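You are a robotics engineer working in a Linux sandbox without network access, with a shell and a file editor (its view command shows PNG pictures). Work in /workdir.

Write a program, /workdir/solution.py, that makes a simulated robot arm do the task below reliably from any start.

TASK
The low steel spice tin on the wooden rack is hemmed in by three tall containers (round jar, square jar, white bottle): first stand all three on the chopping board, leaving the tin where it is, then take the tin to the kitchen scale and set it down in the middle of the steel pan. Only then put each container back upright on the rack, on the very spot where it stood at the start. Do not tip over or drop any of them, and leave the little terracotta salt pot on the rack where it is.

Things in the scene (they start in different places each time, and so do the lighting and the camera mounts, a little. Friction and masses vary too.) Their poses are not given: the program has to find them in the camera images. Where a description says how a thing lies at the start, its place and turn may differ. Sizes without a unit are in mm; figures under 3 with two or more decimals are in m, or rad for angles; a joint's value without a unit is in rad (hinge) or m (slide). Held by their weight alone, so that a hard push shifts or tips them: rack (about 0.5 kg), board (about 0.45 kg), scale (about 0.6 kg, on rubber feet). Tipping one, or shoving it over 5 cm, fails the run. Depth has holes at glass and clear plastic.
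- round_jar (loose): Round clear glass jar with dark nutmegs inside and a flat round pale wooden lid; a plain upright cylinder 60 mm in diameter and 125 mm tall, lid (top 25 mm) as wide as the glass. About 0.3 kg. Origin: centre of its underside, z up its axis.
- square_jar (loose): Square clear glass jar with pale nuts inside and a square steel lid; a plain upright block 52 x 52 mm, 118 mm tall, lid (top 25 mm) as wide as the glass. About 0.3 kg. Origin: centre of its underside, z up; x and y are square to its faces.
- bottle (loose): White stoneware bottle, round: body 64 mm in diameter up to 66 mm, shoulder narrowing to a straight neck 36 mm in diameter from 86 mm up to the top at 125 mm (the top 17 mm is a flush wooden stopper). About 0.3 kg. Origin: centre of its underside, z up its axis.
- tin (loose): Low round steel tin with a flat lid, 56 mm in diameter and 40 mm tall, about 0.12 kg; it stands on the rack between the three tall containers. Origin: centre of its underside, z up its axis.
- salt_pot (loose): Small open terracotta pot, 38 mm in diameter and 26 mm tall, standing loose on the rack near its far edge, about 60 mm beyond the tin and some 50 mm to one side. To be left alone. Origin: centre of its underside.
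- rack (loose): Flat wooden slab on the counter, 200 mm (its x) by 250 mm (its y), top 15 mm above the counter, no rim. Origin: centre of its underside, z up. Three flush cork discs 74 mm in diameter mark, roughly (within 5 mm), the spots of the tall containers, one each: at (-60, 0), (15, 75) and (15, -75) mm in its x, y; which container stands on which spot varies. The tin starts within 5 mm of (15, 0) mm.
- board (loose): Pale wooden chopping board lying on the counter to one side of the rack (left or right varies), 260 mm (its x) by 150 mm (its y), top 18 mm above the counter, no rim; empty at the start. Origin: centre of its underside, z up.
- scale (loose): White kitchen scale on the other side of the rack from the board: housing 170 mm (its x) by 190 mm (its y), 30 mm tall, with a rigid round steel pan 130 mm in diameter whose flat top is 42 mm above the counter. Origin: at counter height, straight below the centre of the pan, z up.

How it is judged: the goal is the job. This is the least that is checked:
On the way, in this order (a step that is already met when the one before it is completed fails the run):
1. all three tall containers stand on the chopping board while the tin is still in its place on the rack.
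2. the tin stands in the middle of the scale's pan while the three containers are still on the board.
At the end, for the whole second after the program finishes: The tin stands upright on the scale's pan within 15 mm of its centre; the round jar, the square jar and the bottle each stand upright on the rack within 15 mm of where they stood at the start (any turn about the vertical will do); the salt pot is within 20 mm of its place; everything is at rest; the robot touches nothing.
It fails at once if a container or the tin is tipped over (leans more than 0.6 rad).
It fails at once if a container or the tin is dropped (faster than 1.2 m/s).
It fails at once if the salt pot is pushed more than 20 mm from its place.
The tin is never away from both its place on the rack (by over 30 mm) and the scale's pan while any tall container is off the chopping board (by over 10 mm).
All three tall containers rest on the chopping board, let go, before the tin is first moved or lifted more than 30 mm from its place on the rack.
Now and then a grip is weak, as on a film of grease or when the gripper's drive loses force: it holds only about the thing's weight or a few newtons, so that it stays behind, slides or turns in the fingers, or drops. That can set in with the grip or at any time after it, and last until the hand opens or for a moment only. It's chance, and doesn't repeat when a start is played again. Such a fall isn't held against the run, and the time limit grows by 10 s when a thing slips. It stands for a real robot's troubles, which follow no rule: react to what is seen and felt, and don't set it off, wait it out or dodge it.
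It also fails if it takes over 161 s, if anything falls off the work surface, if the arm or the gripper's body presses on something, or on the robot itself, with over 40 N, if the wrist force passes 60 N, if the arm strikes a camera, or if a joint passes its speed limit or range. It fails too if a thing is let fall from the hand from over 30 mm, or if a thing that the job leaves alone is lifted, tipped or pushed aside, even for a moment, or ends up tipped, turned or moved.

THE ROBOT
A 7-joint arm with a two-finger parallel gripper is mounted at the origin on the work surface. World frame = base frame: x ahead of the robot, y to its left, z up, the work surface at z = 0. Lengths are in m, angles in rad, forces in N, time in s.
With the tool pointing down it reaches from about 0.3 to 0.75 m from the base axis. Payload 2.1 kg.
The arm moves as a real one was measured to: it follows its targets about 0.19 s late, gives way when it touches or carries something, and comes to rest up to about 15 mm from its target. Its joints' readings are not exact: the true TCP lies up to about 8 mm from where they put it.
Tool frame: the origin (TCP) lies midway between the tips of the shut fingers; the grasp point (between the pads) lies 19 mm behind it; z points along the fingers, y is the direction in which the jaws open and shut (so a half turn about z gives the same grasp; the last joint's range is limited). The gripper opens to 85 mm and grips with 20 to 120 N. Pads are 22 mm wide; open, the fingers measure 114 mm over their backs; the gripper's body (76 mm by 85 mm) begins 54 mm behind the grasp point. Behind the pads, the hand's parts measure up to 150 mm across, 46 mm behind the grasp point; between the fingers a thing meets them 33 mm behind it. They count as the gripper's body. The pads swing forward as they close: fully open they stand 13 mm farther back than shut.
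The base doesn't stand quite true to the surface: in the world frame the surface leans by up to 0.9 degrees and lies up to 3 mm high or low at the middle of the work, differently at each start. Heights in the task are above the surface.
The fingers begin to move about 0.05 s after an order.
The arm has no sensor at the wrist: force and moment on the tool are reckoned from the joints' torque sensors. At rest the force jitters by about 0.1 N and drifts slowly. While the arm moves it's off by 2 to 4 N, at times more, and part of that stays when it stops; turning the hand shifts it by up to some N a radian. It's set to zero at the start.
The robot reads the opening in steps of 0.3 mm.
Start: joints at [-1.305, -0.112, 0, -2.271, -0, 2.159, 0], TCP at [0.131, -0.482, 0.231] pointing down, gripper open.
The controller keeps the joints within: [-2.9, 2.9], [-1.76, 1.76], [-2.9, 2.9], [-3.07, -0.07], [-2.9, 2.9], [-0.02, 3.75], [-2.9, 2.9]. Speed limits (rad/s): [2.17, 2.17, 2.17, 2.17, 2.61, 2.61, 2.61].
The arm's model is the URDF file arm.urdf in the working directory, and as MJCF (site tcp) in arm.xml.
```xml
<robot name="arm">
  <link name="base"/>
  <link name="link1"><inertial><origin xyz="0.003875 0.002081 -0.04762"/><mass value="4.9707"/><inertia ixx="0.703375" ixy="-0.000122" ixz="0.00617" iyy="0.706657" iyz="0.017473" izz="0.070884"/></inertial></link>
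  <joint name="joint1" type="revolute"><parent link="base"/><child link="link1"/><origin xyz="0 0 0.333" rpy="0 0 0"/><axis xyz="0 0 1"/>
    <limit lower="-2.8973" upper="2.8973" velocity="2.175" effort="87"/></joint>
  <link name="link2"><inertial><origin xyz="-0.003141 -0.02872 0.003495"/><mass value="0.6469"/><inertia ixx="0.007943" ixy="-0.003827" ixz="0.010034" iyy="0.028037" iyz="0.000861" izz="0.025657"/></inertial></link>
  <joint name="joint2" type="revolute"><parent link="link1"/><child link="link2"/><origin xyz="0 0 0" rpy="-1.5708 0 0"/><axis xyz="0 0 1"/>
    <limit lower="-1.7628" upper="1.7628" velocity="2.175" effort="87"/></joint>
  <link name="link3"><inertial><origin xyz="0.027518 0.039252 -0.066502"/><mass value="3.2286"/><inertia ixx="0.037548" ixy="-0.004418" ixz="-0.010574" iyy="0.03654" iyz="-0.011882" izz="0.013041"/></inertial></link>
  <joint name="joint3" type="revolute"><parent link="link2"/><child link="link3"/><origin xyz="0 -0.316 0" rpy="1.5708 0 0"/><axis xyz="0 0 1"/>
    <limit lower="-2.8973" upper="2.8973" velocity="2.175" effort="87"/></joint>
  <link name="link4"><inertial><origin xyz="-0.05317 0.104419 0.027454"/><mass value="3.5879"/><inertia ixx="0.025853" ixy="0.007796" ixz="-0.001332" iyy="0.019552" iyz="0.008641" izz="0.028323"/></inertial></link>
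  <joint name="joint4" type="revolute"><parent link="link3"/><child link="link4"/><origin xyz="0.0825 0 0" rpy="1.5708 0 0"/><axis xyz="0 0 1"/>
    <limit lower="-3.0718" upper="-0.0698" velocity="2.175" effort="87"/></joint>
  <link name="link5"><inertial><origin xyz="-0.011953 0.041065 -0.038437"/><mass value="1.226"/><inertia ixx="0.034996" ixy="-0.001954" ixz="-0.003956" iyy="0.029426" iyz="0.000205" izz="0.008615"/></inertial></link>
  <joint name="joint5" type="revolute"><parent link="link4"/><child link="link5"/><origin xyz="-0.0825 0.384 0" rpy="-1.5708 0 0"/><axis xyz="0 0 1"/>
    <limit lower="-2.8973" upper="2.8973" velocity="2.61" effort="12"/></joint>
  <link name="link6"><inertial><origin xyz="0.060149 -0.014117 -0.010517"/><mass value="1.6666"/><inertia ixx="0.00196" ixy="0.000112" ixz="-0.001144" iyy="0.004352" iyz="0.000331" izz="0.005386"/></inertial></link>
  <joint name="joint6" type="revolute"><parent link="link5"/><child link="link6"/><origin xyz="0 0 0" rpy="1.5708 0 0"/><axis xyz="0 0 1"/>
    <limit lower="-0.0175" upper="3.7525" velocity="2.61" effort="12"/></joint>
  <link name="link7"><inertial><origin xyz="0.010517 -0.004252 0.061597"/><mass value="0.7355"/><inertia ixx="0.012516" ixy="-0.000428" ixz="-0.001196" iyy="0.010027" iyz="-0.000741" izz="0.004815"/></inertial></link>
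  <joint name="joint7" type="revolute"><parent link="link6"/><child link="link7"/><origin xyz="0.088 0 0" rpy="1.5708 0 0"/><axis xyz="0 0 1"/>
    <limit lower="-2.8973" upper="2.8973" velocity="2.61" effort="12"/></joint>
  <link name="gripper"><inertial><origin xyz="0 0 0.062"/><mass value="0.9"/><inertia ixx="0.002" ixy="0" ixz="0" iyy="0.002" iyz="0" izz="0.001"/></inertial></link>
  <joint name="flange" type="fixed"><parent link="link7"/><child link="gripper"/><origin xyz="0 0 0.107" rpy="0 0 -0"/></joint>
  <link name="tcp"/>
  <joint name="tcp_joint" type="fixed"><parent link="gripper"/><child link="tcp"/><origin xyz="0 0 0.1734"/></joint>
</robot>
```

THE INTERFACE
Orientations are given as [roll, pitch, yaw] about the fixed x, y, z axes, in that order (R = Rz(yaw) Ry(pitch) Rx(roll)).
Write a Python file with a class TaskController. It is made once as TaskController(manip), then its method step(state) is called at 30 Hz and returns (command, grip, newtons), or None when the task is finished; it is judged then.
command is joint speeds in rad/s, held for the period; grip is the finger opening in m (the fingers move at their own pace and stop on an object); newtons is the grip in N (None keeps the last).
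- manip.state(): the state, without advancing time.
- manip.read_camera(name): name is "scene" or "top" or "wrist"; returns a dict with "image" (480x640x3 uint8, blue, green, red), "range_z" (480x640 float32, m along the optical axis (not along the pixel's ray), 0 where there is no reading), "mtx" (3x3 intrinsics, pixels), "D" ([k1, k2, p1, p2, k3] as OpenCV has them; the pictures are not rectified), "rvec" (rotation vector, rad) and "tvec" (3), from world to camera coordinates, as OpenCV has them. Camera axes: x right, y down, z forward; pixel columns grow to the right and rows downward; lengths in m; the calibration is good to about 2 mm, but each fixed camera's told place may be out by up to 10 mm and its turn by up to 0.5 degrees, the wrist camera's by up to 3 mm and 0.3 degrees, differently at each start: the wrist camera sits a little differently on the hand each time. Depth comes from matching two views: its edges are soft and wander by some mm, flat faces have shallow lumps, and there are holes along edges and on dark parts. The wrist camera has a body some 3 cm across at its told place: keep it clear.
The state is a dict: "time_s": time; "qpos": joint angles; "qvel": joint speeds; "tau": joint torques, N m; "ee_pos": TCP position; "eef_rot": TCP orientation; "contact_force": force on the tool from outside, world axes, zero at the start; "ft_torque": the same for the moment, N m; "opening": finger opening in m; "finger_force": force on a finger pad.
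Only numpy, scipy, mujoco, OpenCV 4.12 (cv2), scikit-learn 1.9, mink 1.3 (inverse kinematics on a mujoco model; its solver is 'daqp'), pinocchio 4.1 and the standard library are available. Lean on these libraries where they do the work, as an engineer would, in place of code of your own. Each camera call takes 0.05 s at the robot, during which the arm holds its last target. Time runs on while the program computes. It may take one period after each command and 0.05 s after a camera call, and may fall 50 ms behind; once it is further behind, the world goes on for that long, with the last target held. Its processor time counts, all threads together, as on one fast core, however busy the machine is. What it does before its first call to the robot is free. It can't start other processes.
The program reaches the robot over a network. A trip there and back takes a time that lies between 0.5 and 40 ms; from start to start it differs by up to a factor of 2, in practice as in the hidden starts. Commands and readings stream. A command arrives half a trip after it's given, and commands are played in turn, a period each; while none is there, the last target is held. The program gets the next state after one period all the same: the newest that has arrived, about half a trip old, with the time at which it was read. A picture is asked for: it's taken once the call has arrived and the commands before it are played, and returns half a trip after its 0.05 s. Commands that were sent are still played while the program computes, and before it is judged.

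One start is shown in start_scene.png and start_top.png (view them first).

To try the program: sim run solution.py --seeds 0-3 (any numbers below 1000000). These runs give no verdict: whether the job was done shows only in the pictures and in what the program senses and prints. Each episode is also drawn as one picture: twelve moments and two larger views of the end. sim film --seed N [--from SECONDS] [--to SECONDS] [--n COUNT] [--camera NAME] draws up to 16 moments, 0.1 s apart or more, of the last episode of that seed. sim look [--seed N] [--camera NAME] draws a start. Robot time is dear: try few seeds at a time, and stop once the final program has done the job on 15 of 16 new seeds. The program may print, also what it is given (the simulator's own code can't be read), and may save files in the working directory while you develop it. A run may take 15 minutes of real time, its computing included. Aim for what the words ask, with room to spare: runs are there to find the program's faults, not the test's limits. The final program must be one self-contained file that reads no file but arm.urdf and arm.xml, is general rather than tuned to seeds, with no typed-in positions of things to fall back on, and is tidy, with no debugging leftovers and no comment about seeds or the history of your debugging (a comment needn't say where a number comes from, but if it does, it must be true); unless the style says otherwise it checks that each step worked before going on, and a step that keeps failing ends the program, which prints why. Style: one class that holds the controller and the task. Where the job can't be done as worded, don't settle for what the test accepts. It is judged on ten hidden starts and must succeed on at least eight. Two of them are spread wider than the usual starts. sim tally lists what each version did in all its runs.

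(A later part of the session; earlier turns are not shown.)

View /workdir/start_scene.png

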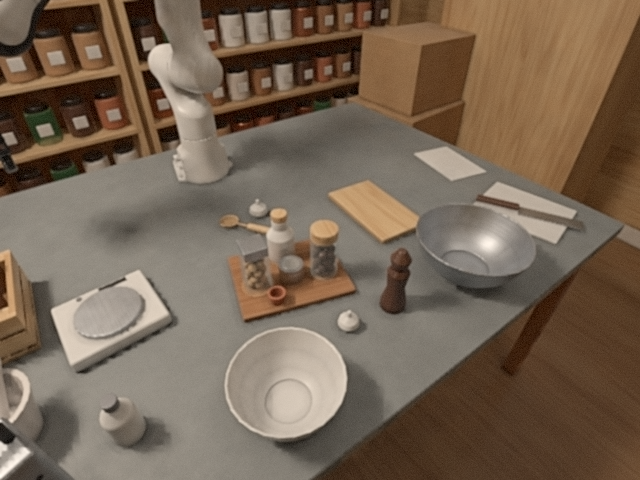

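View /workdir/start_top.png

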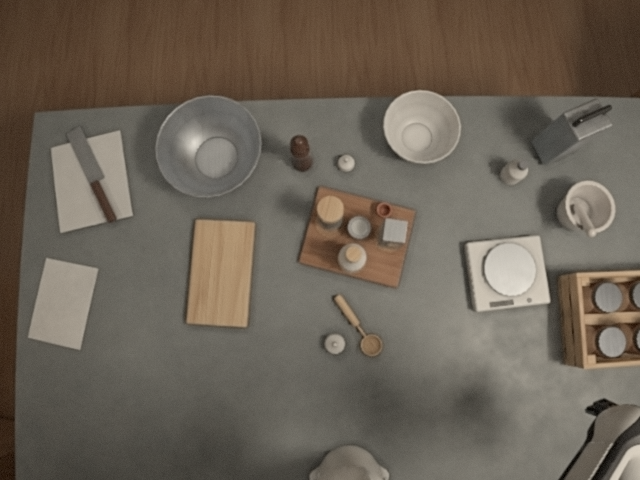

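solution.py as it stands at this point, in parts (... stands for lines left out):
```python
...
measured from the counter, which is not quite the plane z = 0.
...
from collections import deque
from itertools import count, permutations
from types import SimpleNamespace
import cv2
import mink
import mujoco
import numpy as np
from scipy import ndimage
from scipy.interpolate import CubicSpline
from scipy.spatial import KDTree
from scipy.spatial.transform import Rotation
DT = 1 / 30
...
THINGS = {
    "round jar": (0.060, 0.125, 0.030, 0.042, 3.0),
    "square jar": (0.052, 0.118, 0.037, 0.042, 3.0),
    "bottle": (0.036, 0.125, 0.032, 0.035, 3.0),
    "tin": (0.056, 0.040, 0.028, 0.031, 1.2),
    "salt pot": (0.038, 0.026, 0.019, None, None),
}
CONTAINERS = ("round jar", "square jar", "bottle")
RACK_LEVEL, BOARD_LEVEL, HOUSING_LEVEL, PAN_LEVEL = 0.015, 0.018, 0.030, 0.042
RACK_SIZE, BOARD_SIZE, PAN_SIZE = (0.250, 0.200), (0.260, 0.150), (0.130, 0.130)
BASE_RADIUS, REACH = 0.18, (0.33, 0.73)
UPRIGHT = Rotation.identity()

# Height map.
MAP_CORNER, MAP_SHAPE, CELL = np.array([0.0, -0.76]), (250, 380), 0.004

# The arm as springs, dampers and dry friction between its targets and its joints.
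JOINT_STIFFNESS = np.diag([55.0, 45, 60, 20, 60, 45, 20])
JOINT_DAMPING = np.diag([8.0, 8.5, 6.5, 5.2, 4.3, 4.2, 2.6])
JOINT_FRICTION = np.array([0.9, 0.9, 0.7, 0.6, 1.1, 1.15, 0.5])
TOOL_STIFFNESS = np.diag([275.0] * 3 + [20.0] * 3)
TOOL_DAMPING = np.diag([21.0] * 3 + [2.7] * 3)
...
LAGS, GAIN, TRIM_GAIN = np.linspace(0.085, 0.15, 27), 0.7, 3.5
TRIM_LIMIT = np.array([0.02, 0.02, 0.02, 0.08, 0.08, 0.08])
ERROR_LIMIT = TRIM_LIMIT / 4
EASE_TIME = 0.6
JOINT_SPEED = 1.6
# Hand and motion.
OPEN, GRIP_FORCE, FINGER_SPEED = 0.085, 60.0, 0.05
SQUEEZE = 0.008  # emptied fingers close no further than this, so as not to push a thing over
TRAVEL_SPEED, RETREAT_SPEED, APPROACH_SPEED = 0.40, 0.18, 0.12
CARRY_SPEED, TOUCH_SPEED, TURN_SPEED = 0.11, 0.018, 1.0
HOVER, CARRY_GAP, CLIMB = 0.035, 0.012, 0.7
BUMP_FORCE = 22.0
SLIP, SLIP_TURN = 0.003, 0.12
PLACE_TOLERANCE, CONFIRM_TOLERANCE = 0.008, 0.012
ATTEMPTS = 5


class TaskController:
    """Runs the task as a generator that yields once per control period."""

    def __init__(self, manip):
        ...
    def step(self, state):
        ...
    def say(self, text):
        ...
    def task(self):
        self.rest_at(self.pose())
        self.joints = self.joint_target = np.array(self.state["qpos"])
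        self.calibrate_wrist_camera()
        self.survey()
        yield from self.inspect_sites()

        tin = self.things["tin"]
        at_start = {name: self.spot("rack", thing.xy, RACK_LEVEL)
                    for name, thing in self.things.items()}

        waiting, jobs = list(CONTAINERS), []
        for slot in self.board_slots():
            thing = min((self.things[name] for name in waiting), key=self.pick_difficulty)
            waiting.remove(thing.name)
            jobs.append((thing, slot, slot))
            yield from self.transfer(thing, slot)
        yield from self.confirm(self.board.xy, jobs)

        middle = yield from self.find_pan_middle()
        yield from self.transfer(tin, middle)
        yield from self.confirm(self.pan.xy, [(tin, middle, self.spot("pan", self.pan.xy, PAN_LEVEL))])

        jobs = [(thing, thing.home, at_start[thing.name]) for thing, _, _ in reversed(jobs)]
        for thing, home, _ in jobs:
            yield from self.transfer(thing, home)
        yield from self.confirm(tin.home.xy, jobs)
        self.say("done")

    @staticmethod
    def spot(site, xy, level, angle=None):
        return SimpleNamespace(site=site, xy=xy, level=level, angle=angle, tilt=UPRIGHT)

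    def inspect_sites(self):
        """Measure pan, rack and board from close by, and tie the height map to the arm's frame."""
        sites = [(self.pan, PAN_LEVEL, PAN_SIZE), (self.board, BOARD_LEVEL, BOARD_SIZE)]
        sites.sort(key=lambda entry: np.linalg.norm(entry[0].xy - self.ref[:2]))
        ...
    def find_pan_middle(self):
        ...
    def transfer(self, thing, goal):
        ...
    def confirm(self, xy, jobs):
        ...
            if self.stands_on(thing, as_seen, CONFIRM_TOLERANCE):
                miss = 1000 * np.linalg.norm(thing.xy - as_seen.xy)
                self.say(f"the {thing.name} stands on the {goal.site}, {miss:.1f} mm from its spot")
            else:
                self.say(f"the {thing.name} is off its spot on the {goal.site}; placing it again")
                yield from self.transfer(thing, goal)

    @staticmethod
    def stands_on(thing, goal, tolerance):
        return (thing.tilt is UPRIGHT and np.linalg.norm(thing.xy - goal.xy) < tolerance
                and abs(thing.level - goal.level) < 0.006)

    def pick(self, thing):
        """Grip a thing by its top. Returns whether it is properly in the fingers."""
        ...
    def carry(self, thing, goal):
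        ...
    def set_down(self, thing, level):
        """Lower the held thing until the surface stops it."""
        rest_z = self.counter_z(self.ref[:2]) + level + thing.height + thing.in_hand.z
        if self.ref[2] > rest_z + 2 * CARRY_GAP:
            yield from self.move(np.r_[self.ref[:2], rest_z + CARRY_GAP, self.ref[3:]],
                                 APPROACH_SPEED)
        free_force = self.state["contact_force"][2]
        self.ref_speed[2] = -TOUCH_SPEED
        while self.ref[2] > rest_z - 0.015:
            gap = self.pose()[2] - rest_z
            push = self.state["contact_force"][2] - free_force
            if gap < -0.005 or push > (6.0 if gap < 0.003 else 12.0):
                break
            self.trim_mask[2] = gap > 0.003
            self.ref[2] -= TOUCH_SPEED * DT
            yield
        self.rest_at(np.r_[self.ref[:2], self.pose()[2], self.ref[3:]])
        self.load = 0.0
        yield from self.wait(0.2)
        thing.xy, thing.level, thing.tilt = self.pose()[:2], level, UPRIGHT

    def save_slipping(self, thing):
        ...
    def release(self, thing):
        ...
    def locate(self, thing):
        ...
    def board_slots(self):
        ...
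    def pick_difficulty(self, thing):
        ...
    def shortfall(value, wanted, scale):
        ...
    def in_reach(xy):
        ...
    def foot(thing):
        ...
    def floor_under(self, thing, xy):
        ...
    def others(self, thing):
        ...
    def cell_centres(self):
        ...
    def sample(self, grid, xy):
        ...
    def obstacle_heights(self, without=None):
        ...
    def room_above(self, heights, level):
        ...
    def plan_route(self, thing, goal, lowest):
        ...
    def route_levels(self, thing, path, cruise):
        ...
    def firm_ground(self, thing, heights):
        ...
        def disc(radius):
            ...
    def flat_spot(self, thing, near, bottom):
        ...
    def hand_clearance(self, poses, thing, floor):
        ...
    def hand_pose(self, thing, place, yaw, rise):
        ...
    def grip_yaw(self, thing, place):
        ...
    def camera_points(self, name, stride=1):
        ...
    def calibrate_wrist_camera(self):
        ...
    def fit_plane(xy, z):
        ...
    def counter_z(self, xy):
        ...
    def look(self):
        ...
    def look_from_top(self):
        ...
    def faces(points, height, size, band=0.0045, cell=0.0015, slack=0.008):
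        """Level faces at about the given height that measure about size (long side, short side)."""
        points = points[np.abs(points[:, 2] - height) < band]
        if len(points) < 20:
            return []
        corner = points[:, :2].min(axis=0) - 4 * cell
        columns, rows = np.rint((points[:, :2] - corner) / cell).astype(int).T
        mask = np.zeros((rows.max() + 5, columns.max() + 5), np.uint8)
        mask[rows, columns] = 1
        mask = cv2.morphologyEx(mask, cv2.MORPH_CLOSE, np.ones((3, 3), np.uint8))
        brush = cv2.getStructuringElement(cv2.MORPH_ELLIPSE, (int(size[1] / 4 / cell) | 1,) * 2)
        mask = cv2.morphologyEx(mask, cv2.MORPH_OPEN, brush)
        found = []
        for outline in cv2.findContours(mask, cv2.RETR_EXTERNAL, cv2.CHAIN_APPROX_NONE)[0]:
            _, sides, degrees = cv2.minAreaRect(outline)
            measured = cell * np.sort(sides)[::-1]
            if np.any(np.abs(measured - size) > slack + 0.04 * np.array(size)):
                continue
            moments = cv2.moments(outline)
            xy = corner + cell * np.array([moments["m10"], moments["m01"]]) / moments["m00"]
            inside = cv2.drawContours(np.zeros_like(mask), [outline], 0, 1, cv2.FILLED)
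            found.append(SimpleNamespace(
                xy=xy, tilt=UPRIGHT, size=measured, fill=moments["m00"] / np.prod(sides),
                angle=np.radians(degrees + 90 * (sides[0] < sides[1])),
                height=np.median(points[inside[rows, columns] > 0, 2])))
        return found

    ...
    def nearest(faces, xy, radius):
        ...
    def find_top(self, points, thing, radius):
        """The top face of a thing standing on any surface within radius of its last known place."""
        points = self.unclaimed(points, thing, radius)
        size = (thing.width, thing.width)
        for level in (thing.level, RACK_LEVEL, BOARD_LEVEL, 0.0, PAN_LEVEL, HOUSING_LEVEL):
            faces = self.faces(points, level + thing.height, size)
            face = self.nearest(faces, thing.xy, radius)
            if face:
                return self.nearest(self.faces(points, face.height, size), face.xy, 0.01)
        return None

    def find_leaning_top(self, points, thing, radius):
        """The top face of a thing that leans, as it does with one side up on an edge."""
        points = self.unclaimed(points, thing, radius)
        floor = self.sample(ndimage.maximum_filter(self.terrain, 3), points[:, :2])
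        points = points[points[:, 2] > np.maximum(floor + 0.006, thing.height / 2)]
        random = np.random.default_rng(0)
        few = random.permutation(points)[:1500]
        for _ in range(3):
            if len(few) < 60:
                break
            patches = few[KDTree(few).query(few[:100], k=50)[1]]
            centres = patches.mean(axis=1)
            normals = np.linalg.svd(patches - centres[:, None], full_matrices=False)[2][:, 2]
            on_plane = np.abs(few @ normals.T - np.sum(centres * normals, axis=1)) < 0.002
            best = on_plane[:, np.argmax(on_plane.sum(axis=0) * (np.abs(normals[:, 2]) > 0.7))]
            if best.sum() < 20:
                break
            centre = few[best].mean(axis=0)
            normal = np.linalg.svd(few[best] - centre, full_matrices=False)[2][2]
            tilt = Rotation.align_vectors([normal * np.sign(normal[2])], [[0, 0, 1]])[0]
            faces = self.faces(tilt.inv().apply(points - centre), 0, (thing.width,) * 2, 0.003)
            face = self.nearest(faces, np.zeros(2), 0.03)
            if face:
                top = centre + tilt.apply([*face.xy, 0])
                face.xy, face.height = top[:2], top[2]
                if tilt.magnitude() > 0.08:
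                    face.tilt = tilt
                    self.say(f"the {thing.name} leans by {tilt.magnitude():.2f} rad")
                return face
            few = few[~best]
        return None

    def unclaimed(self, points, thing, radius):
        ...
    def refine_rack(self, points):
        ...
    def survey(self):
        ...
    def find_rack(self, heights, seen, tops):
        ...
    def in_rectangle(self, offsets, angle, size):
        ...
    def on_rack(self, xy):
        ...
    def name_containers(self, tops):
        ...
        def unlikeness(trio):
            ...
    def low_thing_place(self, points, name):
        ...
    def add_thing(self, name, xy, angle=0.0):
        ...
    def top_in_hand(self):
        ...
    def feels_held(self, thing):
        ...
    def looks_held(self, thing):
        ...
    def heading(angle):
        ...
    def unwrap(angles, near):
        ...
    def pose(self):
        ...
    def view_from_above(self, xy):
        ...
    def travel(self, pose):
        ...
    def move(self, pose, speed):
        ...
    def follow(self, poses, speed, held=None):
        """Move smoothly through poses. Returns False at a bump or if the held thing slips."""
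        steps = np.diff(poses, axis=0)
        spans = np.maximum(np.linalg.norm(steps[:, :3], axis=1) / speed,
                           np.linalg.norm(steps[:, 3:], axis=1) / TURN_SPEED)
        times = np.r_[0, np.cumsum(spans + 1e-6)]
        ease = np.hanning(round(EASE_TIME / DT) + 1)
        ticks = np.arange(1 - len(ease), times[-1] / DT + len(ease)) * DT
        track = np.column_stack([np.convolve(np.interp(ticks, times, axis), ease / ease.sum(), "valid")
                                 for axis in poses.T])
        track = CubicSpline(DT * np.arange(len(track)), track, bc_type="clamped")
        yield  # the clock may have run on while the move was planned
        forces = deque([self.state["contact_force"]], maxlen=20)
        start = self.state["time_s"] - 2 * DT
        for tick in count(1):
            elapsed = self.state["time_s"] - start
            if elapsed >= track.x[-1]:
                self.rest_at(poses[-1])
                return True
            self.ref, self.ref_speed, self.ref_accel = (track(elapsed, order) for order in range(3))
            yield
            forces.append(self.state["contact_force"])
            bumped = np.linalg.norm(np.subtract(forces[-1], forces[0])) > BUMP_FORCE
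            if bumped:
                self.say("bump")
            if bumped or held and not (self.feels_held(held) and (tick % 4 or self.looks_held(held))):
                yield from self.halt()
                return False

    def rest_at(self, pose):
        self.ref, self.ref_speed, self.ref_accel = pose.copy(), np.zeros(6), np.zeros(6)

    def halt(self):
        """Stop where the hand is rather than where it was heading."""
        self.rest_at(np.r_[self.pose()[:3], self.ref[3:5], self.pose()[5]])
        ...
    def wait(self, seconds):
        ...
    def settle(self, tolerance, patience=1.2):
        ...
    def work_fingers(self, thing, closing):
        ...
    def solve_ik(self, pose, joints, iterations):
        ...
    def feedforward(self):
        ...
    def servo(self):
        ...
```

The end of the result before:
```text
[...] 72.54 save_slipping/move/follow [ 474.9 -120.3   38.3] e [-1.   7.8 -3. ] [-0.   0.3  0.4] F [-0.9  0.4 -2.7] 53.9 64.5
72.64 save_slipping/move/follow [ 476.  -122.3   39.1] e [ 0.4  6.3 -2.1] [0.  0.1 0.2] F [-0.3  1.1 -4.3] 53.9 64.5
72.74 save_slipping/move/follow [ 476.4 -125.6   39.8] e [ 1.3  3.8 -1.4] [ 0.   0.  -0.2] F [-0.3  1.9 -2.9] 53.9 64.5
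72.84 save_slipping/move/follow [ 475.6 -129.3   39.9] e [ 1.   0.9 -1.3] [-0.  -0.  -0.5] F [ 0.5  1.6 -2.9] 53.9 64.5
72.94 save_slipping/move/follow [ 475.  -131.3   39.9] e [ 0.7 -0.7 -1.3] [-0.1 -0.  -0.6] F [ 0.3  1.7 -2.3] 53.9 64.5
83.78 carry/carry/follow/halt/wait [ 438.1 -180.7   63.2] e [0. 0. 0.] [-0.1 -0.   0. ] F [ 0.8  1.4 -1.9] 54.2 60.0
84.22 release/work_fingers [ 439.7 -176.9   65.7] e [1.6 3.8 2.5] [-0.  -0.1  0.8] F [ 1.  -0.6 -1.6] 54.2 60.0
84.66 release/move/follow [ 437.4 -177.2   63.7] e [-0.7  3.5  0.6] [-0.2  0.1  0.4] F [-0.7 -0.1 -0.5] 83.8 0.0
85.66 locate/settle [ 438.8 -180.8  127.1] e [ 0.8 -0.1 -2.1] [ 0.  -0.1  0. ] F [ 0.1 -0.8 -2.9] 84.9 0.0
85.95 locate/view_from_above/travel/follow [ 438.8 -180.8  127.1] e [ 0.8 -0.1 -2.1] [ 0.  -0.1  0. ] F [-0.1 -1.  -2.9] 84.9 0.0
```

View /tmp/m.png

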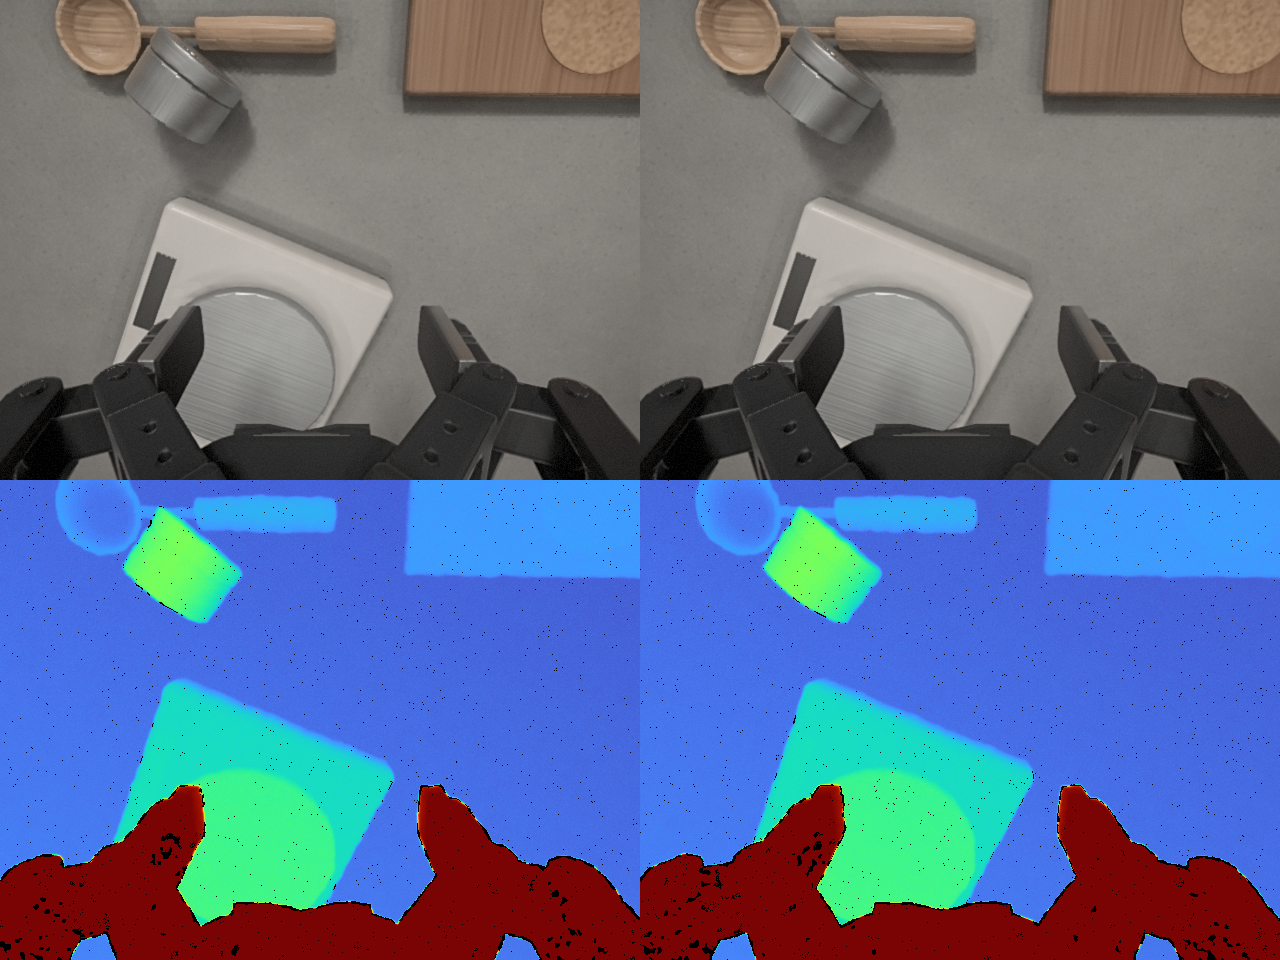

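```bash
cd /workdir; python - <<'E'
s=open('solution.py').read()
def rep(a,b):
    global s
    assert s.count(a)==1,a
    s=s.replace(a,b)
rep('''            found.append(SimpleNamespace(''','''            face = points[inside[rows, columns] > 0]
            plane = np.linalg.lstsq(np.c_[face[:, :2], np.ones(len(face))], face[:, 2], rcond=None)[0]
            found.append(SimpleNamespace(''')
rep("height=np.median(points[inside[rows, columns] > 0, 2])))","height=np.median(face[:, 2]), slope=np.linalg.norm(plane[:2])))")
rep('''                return self.nearest(self.faces(points, face.height, size), face.xy, 0.01)
''','''                face = self.nearest(self.faces(points, face.height, size), face.xy, 0.01)
            if face and face.slope < LEAN:
                return face
''')
rep("tilt.magnitude() > 0.08","tilt.magnitude() > LEAN")
rep("UPRIGHT = Rotation.identity()\n","UPRIGHT, LEAN = Rotation.identity(), 0.1  # a top that slopes less than LEAN counts as upright\n")
rep("            if gap < -0.005 or push >","            deepest = -0.004 if self.feels_held(thing) else -0.001  # a weak grip slides on down\n            if gap < deepest or push >")
i=s.index("            bumped = np");j=s.index("    def rest_at")
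s=s[:i]+'''            if np.linalg.norm(np.subtract(forces[-1], forces[0])) > BUMP_FORCE:
                self.say("the hand bumped into something")
                yield from self.halt(self.pose())
                return False
            if held and not (self.feels_held(held) and (tick % LOOK_EVERY or self.looks_held(held))):
                yield from self.halt(self.ref)
                return False

'''+s[j:]
i=s.index("    def halt(");j=s.index("    def wait(")
s=s[:i]+'''    def halt(self, pose):
        """Break off a move, without letting the sudden stop wind up the outer loop."""
        self.rest_at(pose)
        self.ref_history.clear()
        self.trim_mask[:] = 0
        yield from self.wait(0.35)
        self.trim_mask[:] = 1

'''+s[j:]
rep("SLIP, SLIP_TURN = 0.003, 0.12\n","SLIP, SLIP_TURN = 0.003, 0.12\nLOOK_EVERY = 4  # periods between looks at the thing in the hand\n")
rep('''        self.say("done")
''','''        self.check_salt_pot(at_start["salt pot"].xy)
        self.say("done")
''')
rep('''    @staticmethod
    def stands_on''','''    def check_salt_pot(self, start):
        xy = self.low_thing_place(self.look(), "salt pot")
        if xy is None:
            self.say("the salt pot is hidden from here, so its place is unchecked")
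        else:
            self.say(f"the salt pot is seen {1000 * np.linalg.norm(xy - start):.1f} mm from its place")

    @staticmethod
    def stands_on''')
open('solution.py','w').write(s)
E
awk 'length>104' solution.py; wc -l solution.py; sed -n 1,300p solution.py; time sim run solution.py --seeds 100-103
```

```text
911 solution.py
"""Clear three containers off a spice rack, put the tin on the scale, put the containers back.

The top camera gives a height map of the counter and a first place for everything. The wrist
camera measures each thing again before it is gripped, watches it in the hand, and checks it
after it is let go. A pose is [x, y, z, roll, pitch, yaw] of the TCP; a height or level is
measured from the counter, which is not quite the plane z = 0.
"""
from collections import deque
from itertools import count, permutations
from types import SimpleNamespace

import cv2
import mink
import mujoco
import numpy as np
from scipy import ndimage
from scipy.interpolate import CubicSpline
from scipy.spatial import KDTree
from scipy.spatial.transform import Rotation

DT = 1 / 30

# Things: width of the top face, height, footprint radius, TCP's reach below the top, weight.
THINGS = {
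    "round jar": (0.060, 0.125, 0.030, 0.042, 3.0),
    "square jar": (0.052, 0.118, 0.037, 0.042, 3.0),
    "bottle": (0.036, 0.125, 0.032, 0.035, 3.0),
    "tin": (0.056, 0.040, 0.028, 0.031, 1.2),
    "salt pot": (0.038, 0.026, 0.019, None, None),
}
CONTAINERS = ("round jar", "square jar", "bottle")
RACK_LEVEL, BOARD_LEVEL, HOUSING_LEVEL, PAN_LEVEL = 0.015, 0.018, 0.030, 0.042
RACK_SIZE, BOARD_SIZE, PAN_SIZE = (0.250, 0.200), (0.260, 0.150), (0.130, 0.130)
BASE_RADIUS, REACH = 0.18, (0.33, 0.73)
UPRIGHT, LEAN = Rotation.identity(), 0.1  # a top that slopes less than LEAN counts as upright

# Height map.
MAP_CORNER, MAP_SHAPE, CELL = np.array([0.0, -0.76]), (250, 380), 0.004

# The arm as springs, dampers and dry friction between its targets and its joints.
JOINT_STIFFNESS = np.diag([55.0, 45, 60, 20, 60, 45, 20])
JOINT_DAMPING = np.diag([8.0, 8.5, 6.5, 5.2, 4.3, 4.2, 2.6])
JOINT_FRICTION = np.array([0.9, 0.9, 0.7, 0.6, 1.1, 1.15, 0.5])
TOOL_STIFFNESS = np.diag([275.0] * 3 + [20.0] * 3)
TOOL_DAMPING = np.diag([21.0] * 3 + [2.7] * 3)

# Outer position loop, which takes up what that model misses.
LAGS, GAIN, TRIM_GAIN = np.linspace(0.085, 0.15, 27), 0.7, 3.5
TRIM_LIMIT = np.array([0.02, 0.02, 0.02, 0.08, 0.08, 0.08])
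ERROR_LIMIT = TRIM_LIMIT / 4
EASE_TIME = 0.6
JOINT_SPEED = 1.6

# Hand and motion.
OPEN, GRIP_FORCE, FINGER_SPEED = 0.085, 60.0, 0.05
SQUEEZE = 0.008  # emptied fingers close no further than this, so as not to push a thing over
TRAVEL_SPEED, RETREAT_SPEED, APPROACH_SPEED = 0.40, 0.18, 0.12
CARRY_SPEED, TOUCH_SPEED, TURN_SPEED = 0.11, 0.018, 1.0
HOVER, CARRY_GAP, CLIMB = 0.035, 0.012, 0.7
BUMP_FORCE = 22.0
SLIP, SLIP_TURN = 0.003, 0.12
LOOK_EVERY = 4  # periods between looks at the thing in the hand
PLACE_TOLERANCE, CONFIRM_TOLERANCE = 0.008, 0.012
ATTEMPTS = 5


class TaskController:
    """Runs the task as a generator that yields once per control period."""

    def __init__(self, manip):
        self.manip = manip
        model = mujoco.MjModel.from_xml_path("arm.xml")
        self.arm = mink.Configuration(model)
        self.arm_limits = [mink.ConfigurationLimit(model, min_distance_from_limits=0.08)]
        self.tcp_task = mink.FrameTask("tcp", "site", position_cost=1.0, orientation_cost=0.5)
        self.elbow_task = mink.PostureTask(model, cost=[0, 0, 0.02, 0, 0, 0, 0])
        self.elbow_task.set_target(np.zeros(7))

        self.state = None
        self.ref = self.ref_speed = self.ref_accel = None  # how the hand is asked to move
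        self.joints = self.joint_target = None  # without and with the feedforward
        self.load = 0.0
        self.ref_history = deque(maxlen=12)
        self.trim = np.zeros(6)
        self.trim_mask = np.ones(6)
        self.grip = OPEN

        self.rays = {}
        self.camera_turn = self.camera_place = None  # wrist camera in the tool frame
        self.camera_fix = np.zeros(3)  # error of its told place, in its own frame
        self.terrain = None  # heights of everything but the things in self.things
        self.map_shift = np.zeros(2)  # from the top camera's world to the arm's
        self.planes = []  # (xy, plane) for each wrist view of the counter
        self.things = {}
        self.rack = self.board = self.pan = None
        self.script = self.task()

    def step(self, state):
        self.state = state
        try:
            next(self.script)
        except StopIteration:
            return None
        except RuntimeError as reason:
            self.say(f"stopped: {reason}")
            return None
        return self.servo(), self.grip, GRIP_FORCE

    def say(self, text):
        print(f"[{self.state['time_s']:5.1f} s] {text}")

    # ---------------------------------------------------------------- the task

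    def task(self):
        self.rest_at(self.pose())
        self.joints = self.joint_target = np.array(self.state["qpos"])
        self.calibrate_wrist_camera()
        self.survey()
        yield from self.inspect_sites()

        tin = self.things["tin"]
        at_start = {name: self.spot("rack", thing.xy, RACK_LEVEL)
                    for name, thing in self.things.items()}

        waiting, jobs = list(CONTAINERS), []
        for slot in self.board_slots():
            thing = min((self.things[name] for name in waiting), key=self.pick_difficulty)
            waiting.remove(thing.name)
            jobs.append((thing, slot, slot))
            yield from self.transfer(thing, slot)
        yield from self.confirm(self.board.xy, jobs)

        middle = yield from self.find_pan_middle()
        yield from self.transfer(tin, middle)
        yield from self.confirm(self.pan.xy, [(tin, middle, self.spot("pan", self.pan.xy, PAN_LEVEL))])

        jobs = [(thing, thing.home, at_start[thing.name]) for thing, _, _ in reversed(jobs)]
        for thing, home, _ in jobs:
            yield from self.transfer(thing, home)
        yield from self.confirm(tin.home.xy, jobs)
        self.check_salt_pot(at_start["salt pot"].xy)
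        self.say("done")

    @staticmethod
    def spot(site, xy, level, angle=None):
        return SimpleNamespace(site=site, xy=xy, level=level, angle=angle, tilt=UPRIGHT)

    def inspect_sites(self):
        """Measure pan, rack and board from close by, and tie the height map to the arm's frame."""
        sites = [(self.pan, PAN_LEVEL, PAN_SIZE), (self.board, BOARD_LEVEL, BOARD_SIZE)]
        sites.sort(key=lambda entry: np.linalg.norm(entry[0].xy - self.ref[:2]))
        views = []
        for site in (sites[0][0], self.things["tin"], sites[1][0]):
            yield from self.view_from_above(site.xy)
            views.append(self.look())
        self.refine_rack(views.pop(1))
        for (site, level, size), points in zip(sites, views):
            site.xy = site.xy + self.map_shift
            face = self.nearest(self.faces(points, level, size), site.xy, 0.03)
            if face:
                site.xy, site.angle = face.xy, face.angle
            else:
                self.say("no clear wrist view of the board or the pan; using the top camera's")

    def find_pan_middle(self):
        """Measure the pan from low down, where errors in the camera's tilt matter little."""
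        bearing = np.arctan2(self.pan.xy[1], self.pan.xy[0])
        yaw = bearing if self.in_reach(self.pan.xy * 1.1) > 0 else bearing - np.sign(bearing) * 1.4
        xy = self.pan.xy + 0.05 * self.heading(yaw)
        yield from self.travel(np.r_[xy, self.counter_z(xy) + PAN_LEVEL + 0.075, np.pi, 0, yaw])
        yield from self.settle(0.004)
        face = self.nearest(self.faces(self.look(), PAN_LEVEL, PAN_SIZE), self.pan.xy, 0.02)
        if not face:
            self.say("no clear close view of the pan; using the earlier one")
        return self.spot("pan", (face or self.pan).xy, PAN_LEVEL)

    def transfer(self, thing, goal):
        """Stand a thing on the goal, gripping it afresh until the camera sees it there."""
        for _ in range(ATTEMPTS):
            if (yield from self.pick(thing)):
                if (yield from self.carry(thing, goal)):
                    yield from self.set_down(thing, goal.level)
                else:
                    yield from self.save_slipping(thing)
            yield from self.release(thing)
            yield from self.locate(thing)
            if self.stands_on(thing, goal, PLACE_TOLERANCE):
                return
        raise RuntimeError(f"the {thing.name} is not on the {goal.site} after {ATTEMPTS} attempts")

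    def confirm(self, xy, jobs):
        """Look over a finished stage, and put right whatever has moved since it was placed.

        Each job is a thing, its goal, and the goal as it appeared in the same view at the start.
        """
        yield from self.view_from_above(xy)
        for thing, goal, as_seen in jobs:
            yield from self.locate(thing)
            if self.stands_on(thing, as_seen, CONFIRM_TOLERANCE):
                miss = 1000 * np.linalg.norm(thing.xy - as_seen.xy)
                self.say(f"the {thing.name} stands on the {goal.site}, {miss:.1f} mm from its spot")
            else:
                self.say(f"the {thing.name} is off its spot on the {goal.site}; placing it again")
                yield from self.transfer(thing, goal)

    def check_salt_pot(self, start):
        xy = self.low_thing_place(self.look(), "salt pot")
        if xy is None:
            self.say("the salt pot is hidden from here, so its place is unchecked")
        else:
            self.say(f"the salt pot is seen {1000 * np.linalg.norm(xy - start):.1f} mm from its place")

    @staticmethod
    def stands_on(thing, goal, tolerance):
        return (thing.tilt is UPRIGHT and np.linalg.norm(thing.xy - goal.xy) < tolerance
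                and abs(thing.level - goal.level) < 0.006)

    def pick(self, thing):
        """Grip a thing by its top. Returns whether it is properly in the fingers."""
        yaw = self.grip_yaw(thing, thing)
        yield from self.travel(self.hand_pose(thing, thing, yaw, HOVER))
        expected = thing.xy
        yield from self.locate(thing)
        if thing.home is None:
            thing.home = self.spot("rack", thing.xy, RACK_LEVEL, thing.angle)
            for other in self.others(thing):
                if other.home is None:  # seen in the same distant view, so off by the same amount
                    other.xy = other.xy + thing.xy - expected
        yaw = self.grip_yaw(thing, thing)
        ready = self.hand_pose(thing, thing, yaw, 0.010)
        if np.linalg.norm(ready[:2] - self.ref[:2]) > 0.025 or abs(yaw - self.ref[5]) > 0.3:
            yield from self.travel(self.hand_pose(thing, thing, yaw, HOVER))
        for pose, tolerance in ((ready, 0.003),
                                (self.hand_pose(thing, thing, yaw, -thing.reach), 0.0012)):
            if not (yield from self.move(pose, APPROACH_SPEED)):
                return False
            yield from self.settle(tolerance)
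        yield from self.work_fingers(thing, closing=True)
        thing.in_hand, thing.opening = self.top_in_hand(), self.state["opening"]
        if not thing.in_hand or abs(thing.opening - thing.width) > 0.005 or not self.feels_held(thing):
            self.say(f"poor grip on the {thing.name}")
            return False
        return True

    def carry(self, thing, goal):
        """Carry the held thing, low, to just above the goal. Returns False if it slips or bumps."""
        floor = max(goal.level, thing.level, self.floor_under(thing, self.foot(thing)))
        path, cruise = self.plan_route(thing, goal.xy, floor + CARRY_GAP)
        heights = self.route_levels(thing, path, cruise) + thing.height + thing.in_hand.z
        yaws = np.interp(np.linspace(0, 1, len(path)), (0.15, 0.85),
                         (self.ref[5], self.grip_yaw(thing, goal)))
        poses = np.array([np.r_[xy, self.counter_z(xy) + height, np.pi, 0, yaw]
                          for xy, height, yaw in zip(path, heights, yaws)])
        lift = np.array([self.ref, np.r_[poses[0, :3], self.ref[3:]], poses[0]])
        self.load = thing.weight
        for leg, tolerance in ((lift, 0.003), (poses, 0.0015)):
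            if not (yield from self.follow(leg, CARRY_SPEED, held=thing)):
                return False
            yield from self.settle(tolerance)
            if not (self.feels_held(thing) and self.looks_held(thing)):
                return False
        return True

    def set_down(self, thing, level):
        """Lower the held thing until the surface stops it."""
        rest_z = self.counter_z(self.ref[:2]) + level + thing.height + thing.in_hand.z
        if self.ref[2] > rest_z + 2 * CARRY_GAP:
            yield from self.move(np.r_[self.ref[:2], rest_z + CARRY_GAP, self.ref[3:]],
                                 APPROACH_SPEED)
        free_force = self.state["contact_force"][2]
        self.ref_speed[2] = -TOUCH_SPEED
        while self.ref[2] > rest_z - 0.015:
            gap = self.pose()[2] - rest_z
            push = self.state["contact_force"][2] - free_force
            deepest = -0.004 if self.feels_held(thing) else -0.001  # a weak grip slides on down
            if gap < deepest or push > (6.0 if gap < 0.003 else 12.0):
                break
            self.trim_mask[2] = gap > 0.003
            self.ref[2] -= TOUCH_SPEED * DT
            yield
        self.rest_at(np.r_[self.ref[:2], self.pose()[2], self.ref[3:]])
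        self.load = 0.0
        yield from self.wait(0.2)
        thing.xy, thing.level, thing.tilt = self.pose()[:2], level, UPRIGHT

    def save_slipping(self, thing):
        """If the thing is still between the fingers, stand it on the flat spot nearest its foot."""
        held_at, thing.in_hand = thing.in_hand, self.top_in_hand()
        pose = self.pose()
        thing.xy = pose[:2]
        if not thing.in_hand:
            self.say(f"the {thing.name} has left the fingers")
            return
        slid = 1000 * (thing.in_hand.z - held_at.z)
        self.say(f"the {thing.name} is not held safely (slid {slid:.0f} mm); setting it down")
        foot = pose[:3] + Rotation.from_euler("xyz", pose[3:]).apply(
            [0, 0, thing.in_hand.z] + thing.height * thing.in_hand.axis)
        xy, level = self.flat_spot(thing, foot[:2], foot[2] - self.counter_z(foot[:2]))
        if np.linalg.norm(xy - pose[:2]) > 0.004:
            yield from self.move(np.r_[xy, self.ref[2:]], CARRY_SPEED)
seed 100: ran (103.55 s, 1.67 s of it while the program computed)
  peaks (forces smoothed over 0.04 s; joint_speed as a share of its limit): {'wrist_N': 5.22, 'joint_speed': 0.55}
  printed:
    [ 44.5 s] the square jar stands on the board, 6.2 mm from its spot
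    [ 44.6 s] the bottle stands on the board, 6.3 mm from its spot
    [ 44.7 s] the round jar stands on the board, 2.0 mm from its spot
    [ 61.7 s] the tin stands on the pan, 3.0 mm from its spot
    [102.0 s] the round jar stands on the rack, 3.0 mm from its spot
    [102.1 s] the bottle stands on the rack, 2.7 mm from its spot
    [102.2 s] the square jar stands on the rack, 2.3 mm from its spot
    [102.2 s] the salt pot is seen 1.3 mm from its place
    [102.2 s] done
seed 101: ran (105.8 s, 1.57 s of it while the program computed)
  peaks (forces smoothed over 0.04 s; joint_speed as a share of its limit): {'wrist_N': 4.93, 'joint_speed': 0.56}
  printed:
    [ 45.1 s] the round jar stands on the board, 4.8 mm from its spot
    [ 45.3 s] the square jar stands on the board, 4.0 mm from its spot
    [ 45.4 s] the bottle stands on the board, 7.7 mm from its spot
    [ 63.9 s] the tin stands on the pan, 2.1 mm from its spot
    [104.2 s] the bottle stands on the rack, 1.4 mm from its spot
    [104.3 s] the square jar stands on the rack, 2.7 mm from its spot
    [104.4 s] the round jar stands on the rack, 1.0 mm from its spot
    [104.5 s] the salt pot is seen 2.0 mm from its place
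    [104.5 s] done
seed 102: ran (105.99 s, 1.83 s of it while the program computed)
  peaks (forces smoothed over 0.04 s; joint_speed as a share of its limit): {'wrist_N': 5.45, 'joint_speed': 0.44}
  printed:
    [ 46.3 s] the bottle stands on the board, 4.0 mm from its spot
    [ 46.4 s] the round jar stands on the board, 6.2 mm from its spot
    [ 46.5 s] the square jar stands on the board, 3.0 mm from its spot
    [ 64.4 s] the tin stands on the pan, 3.1 mm from its spot
    [104.4 s] the square jar stands on the rack, 1.7 mm from its spot
    [104.5 s] the round jar stands on the rack, 1.2 mm from its spot
    [104.6 s] the bottle stands on the rack, 1.7 mm from its spot
    [104.7 s] the salt pot is seen 0.0 mm from its place
    [104.7 s] done
seed 103: ran (110.79 s, 1.78 s of it while the program computed)
  peaks (forces smoothed over 0.04 s; joint_speed as a share of its limit): {'wrist_N': 7.15, 'joint_speed': 0.61}
  printed:
    [ 46.0 s] the square jar stands on the board, 5.5 mm from its spot
    [ 46.1 s] the bottle stands on the board, 3.9 mm from its spot
    [ 46.2 s] the round jar stands on the board, 6.3 mm from its spot
    [ 53.6 s] the tin is not held safely (slid 0 mm); setting it down
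    [ 69.2 s] the tin stands on the pan, 3.9 mm from its spot
    [109.2 s] the round jar stands on the rack, 1.7 mm from its spot
    [109.3 s] the bottle stands on the rack, 1.9 mm from its spot
    [109.4 s] the square jar stands on the rack, 2.2 mm from its spot
    [109.5 s] the salt pot is seen 0.9 mm from its place
    [109.5 s] done
seed 100 drawn, picture: /workdir/pics/film_22_100.png
seed 101 drawn, picture: /workdir/pics/film_22_101.png
seed 102 drawn, picture: /workdir/pics/film_22_102.png
seed 103 drawn, picture: /workdir/pics/film_22_103.png
4 run

real	4m50.317s
user	0m0.037s
sys	0m0.004s
```

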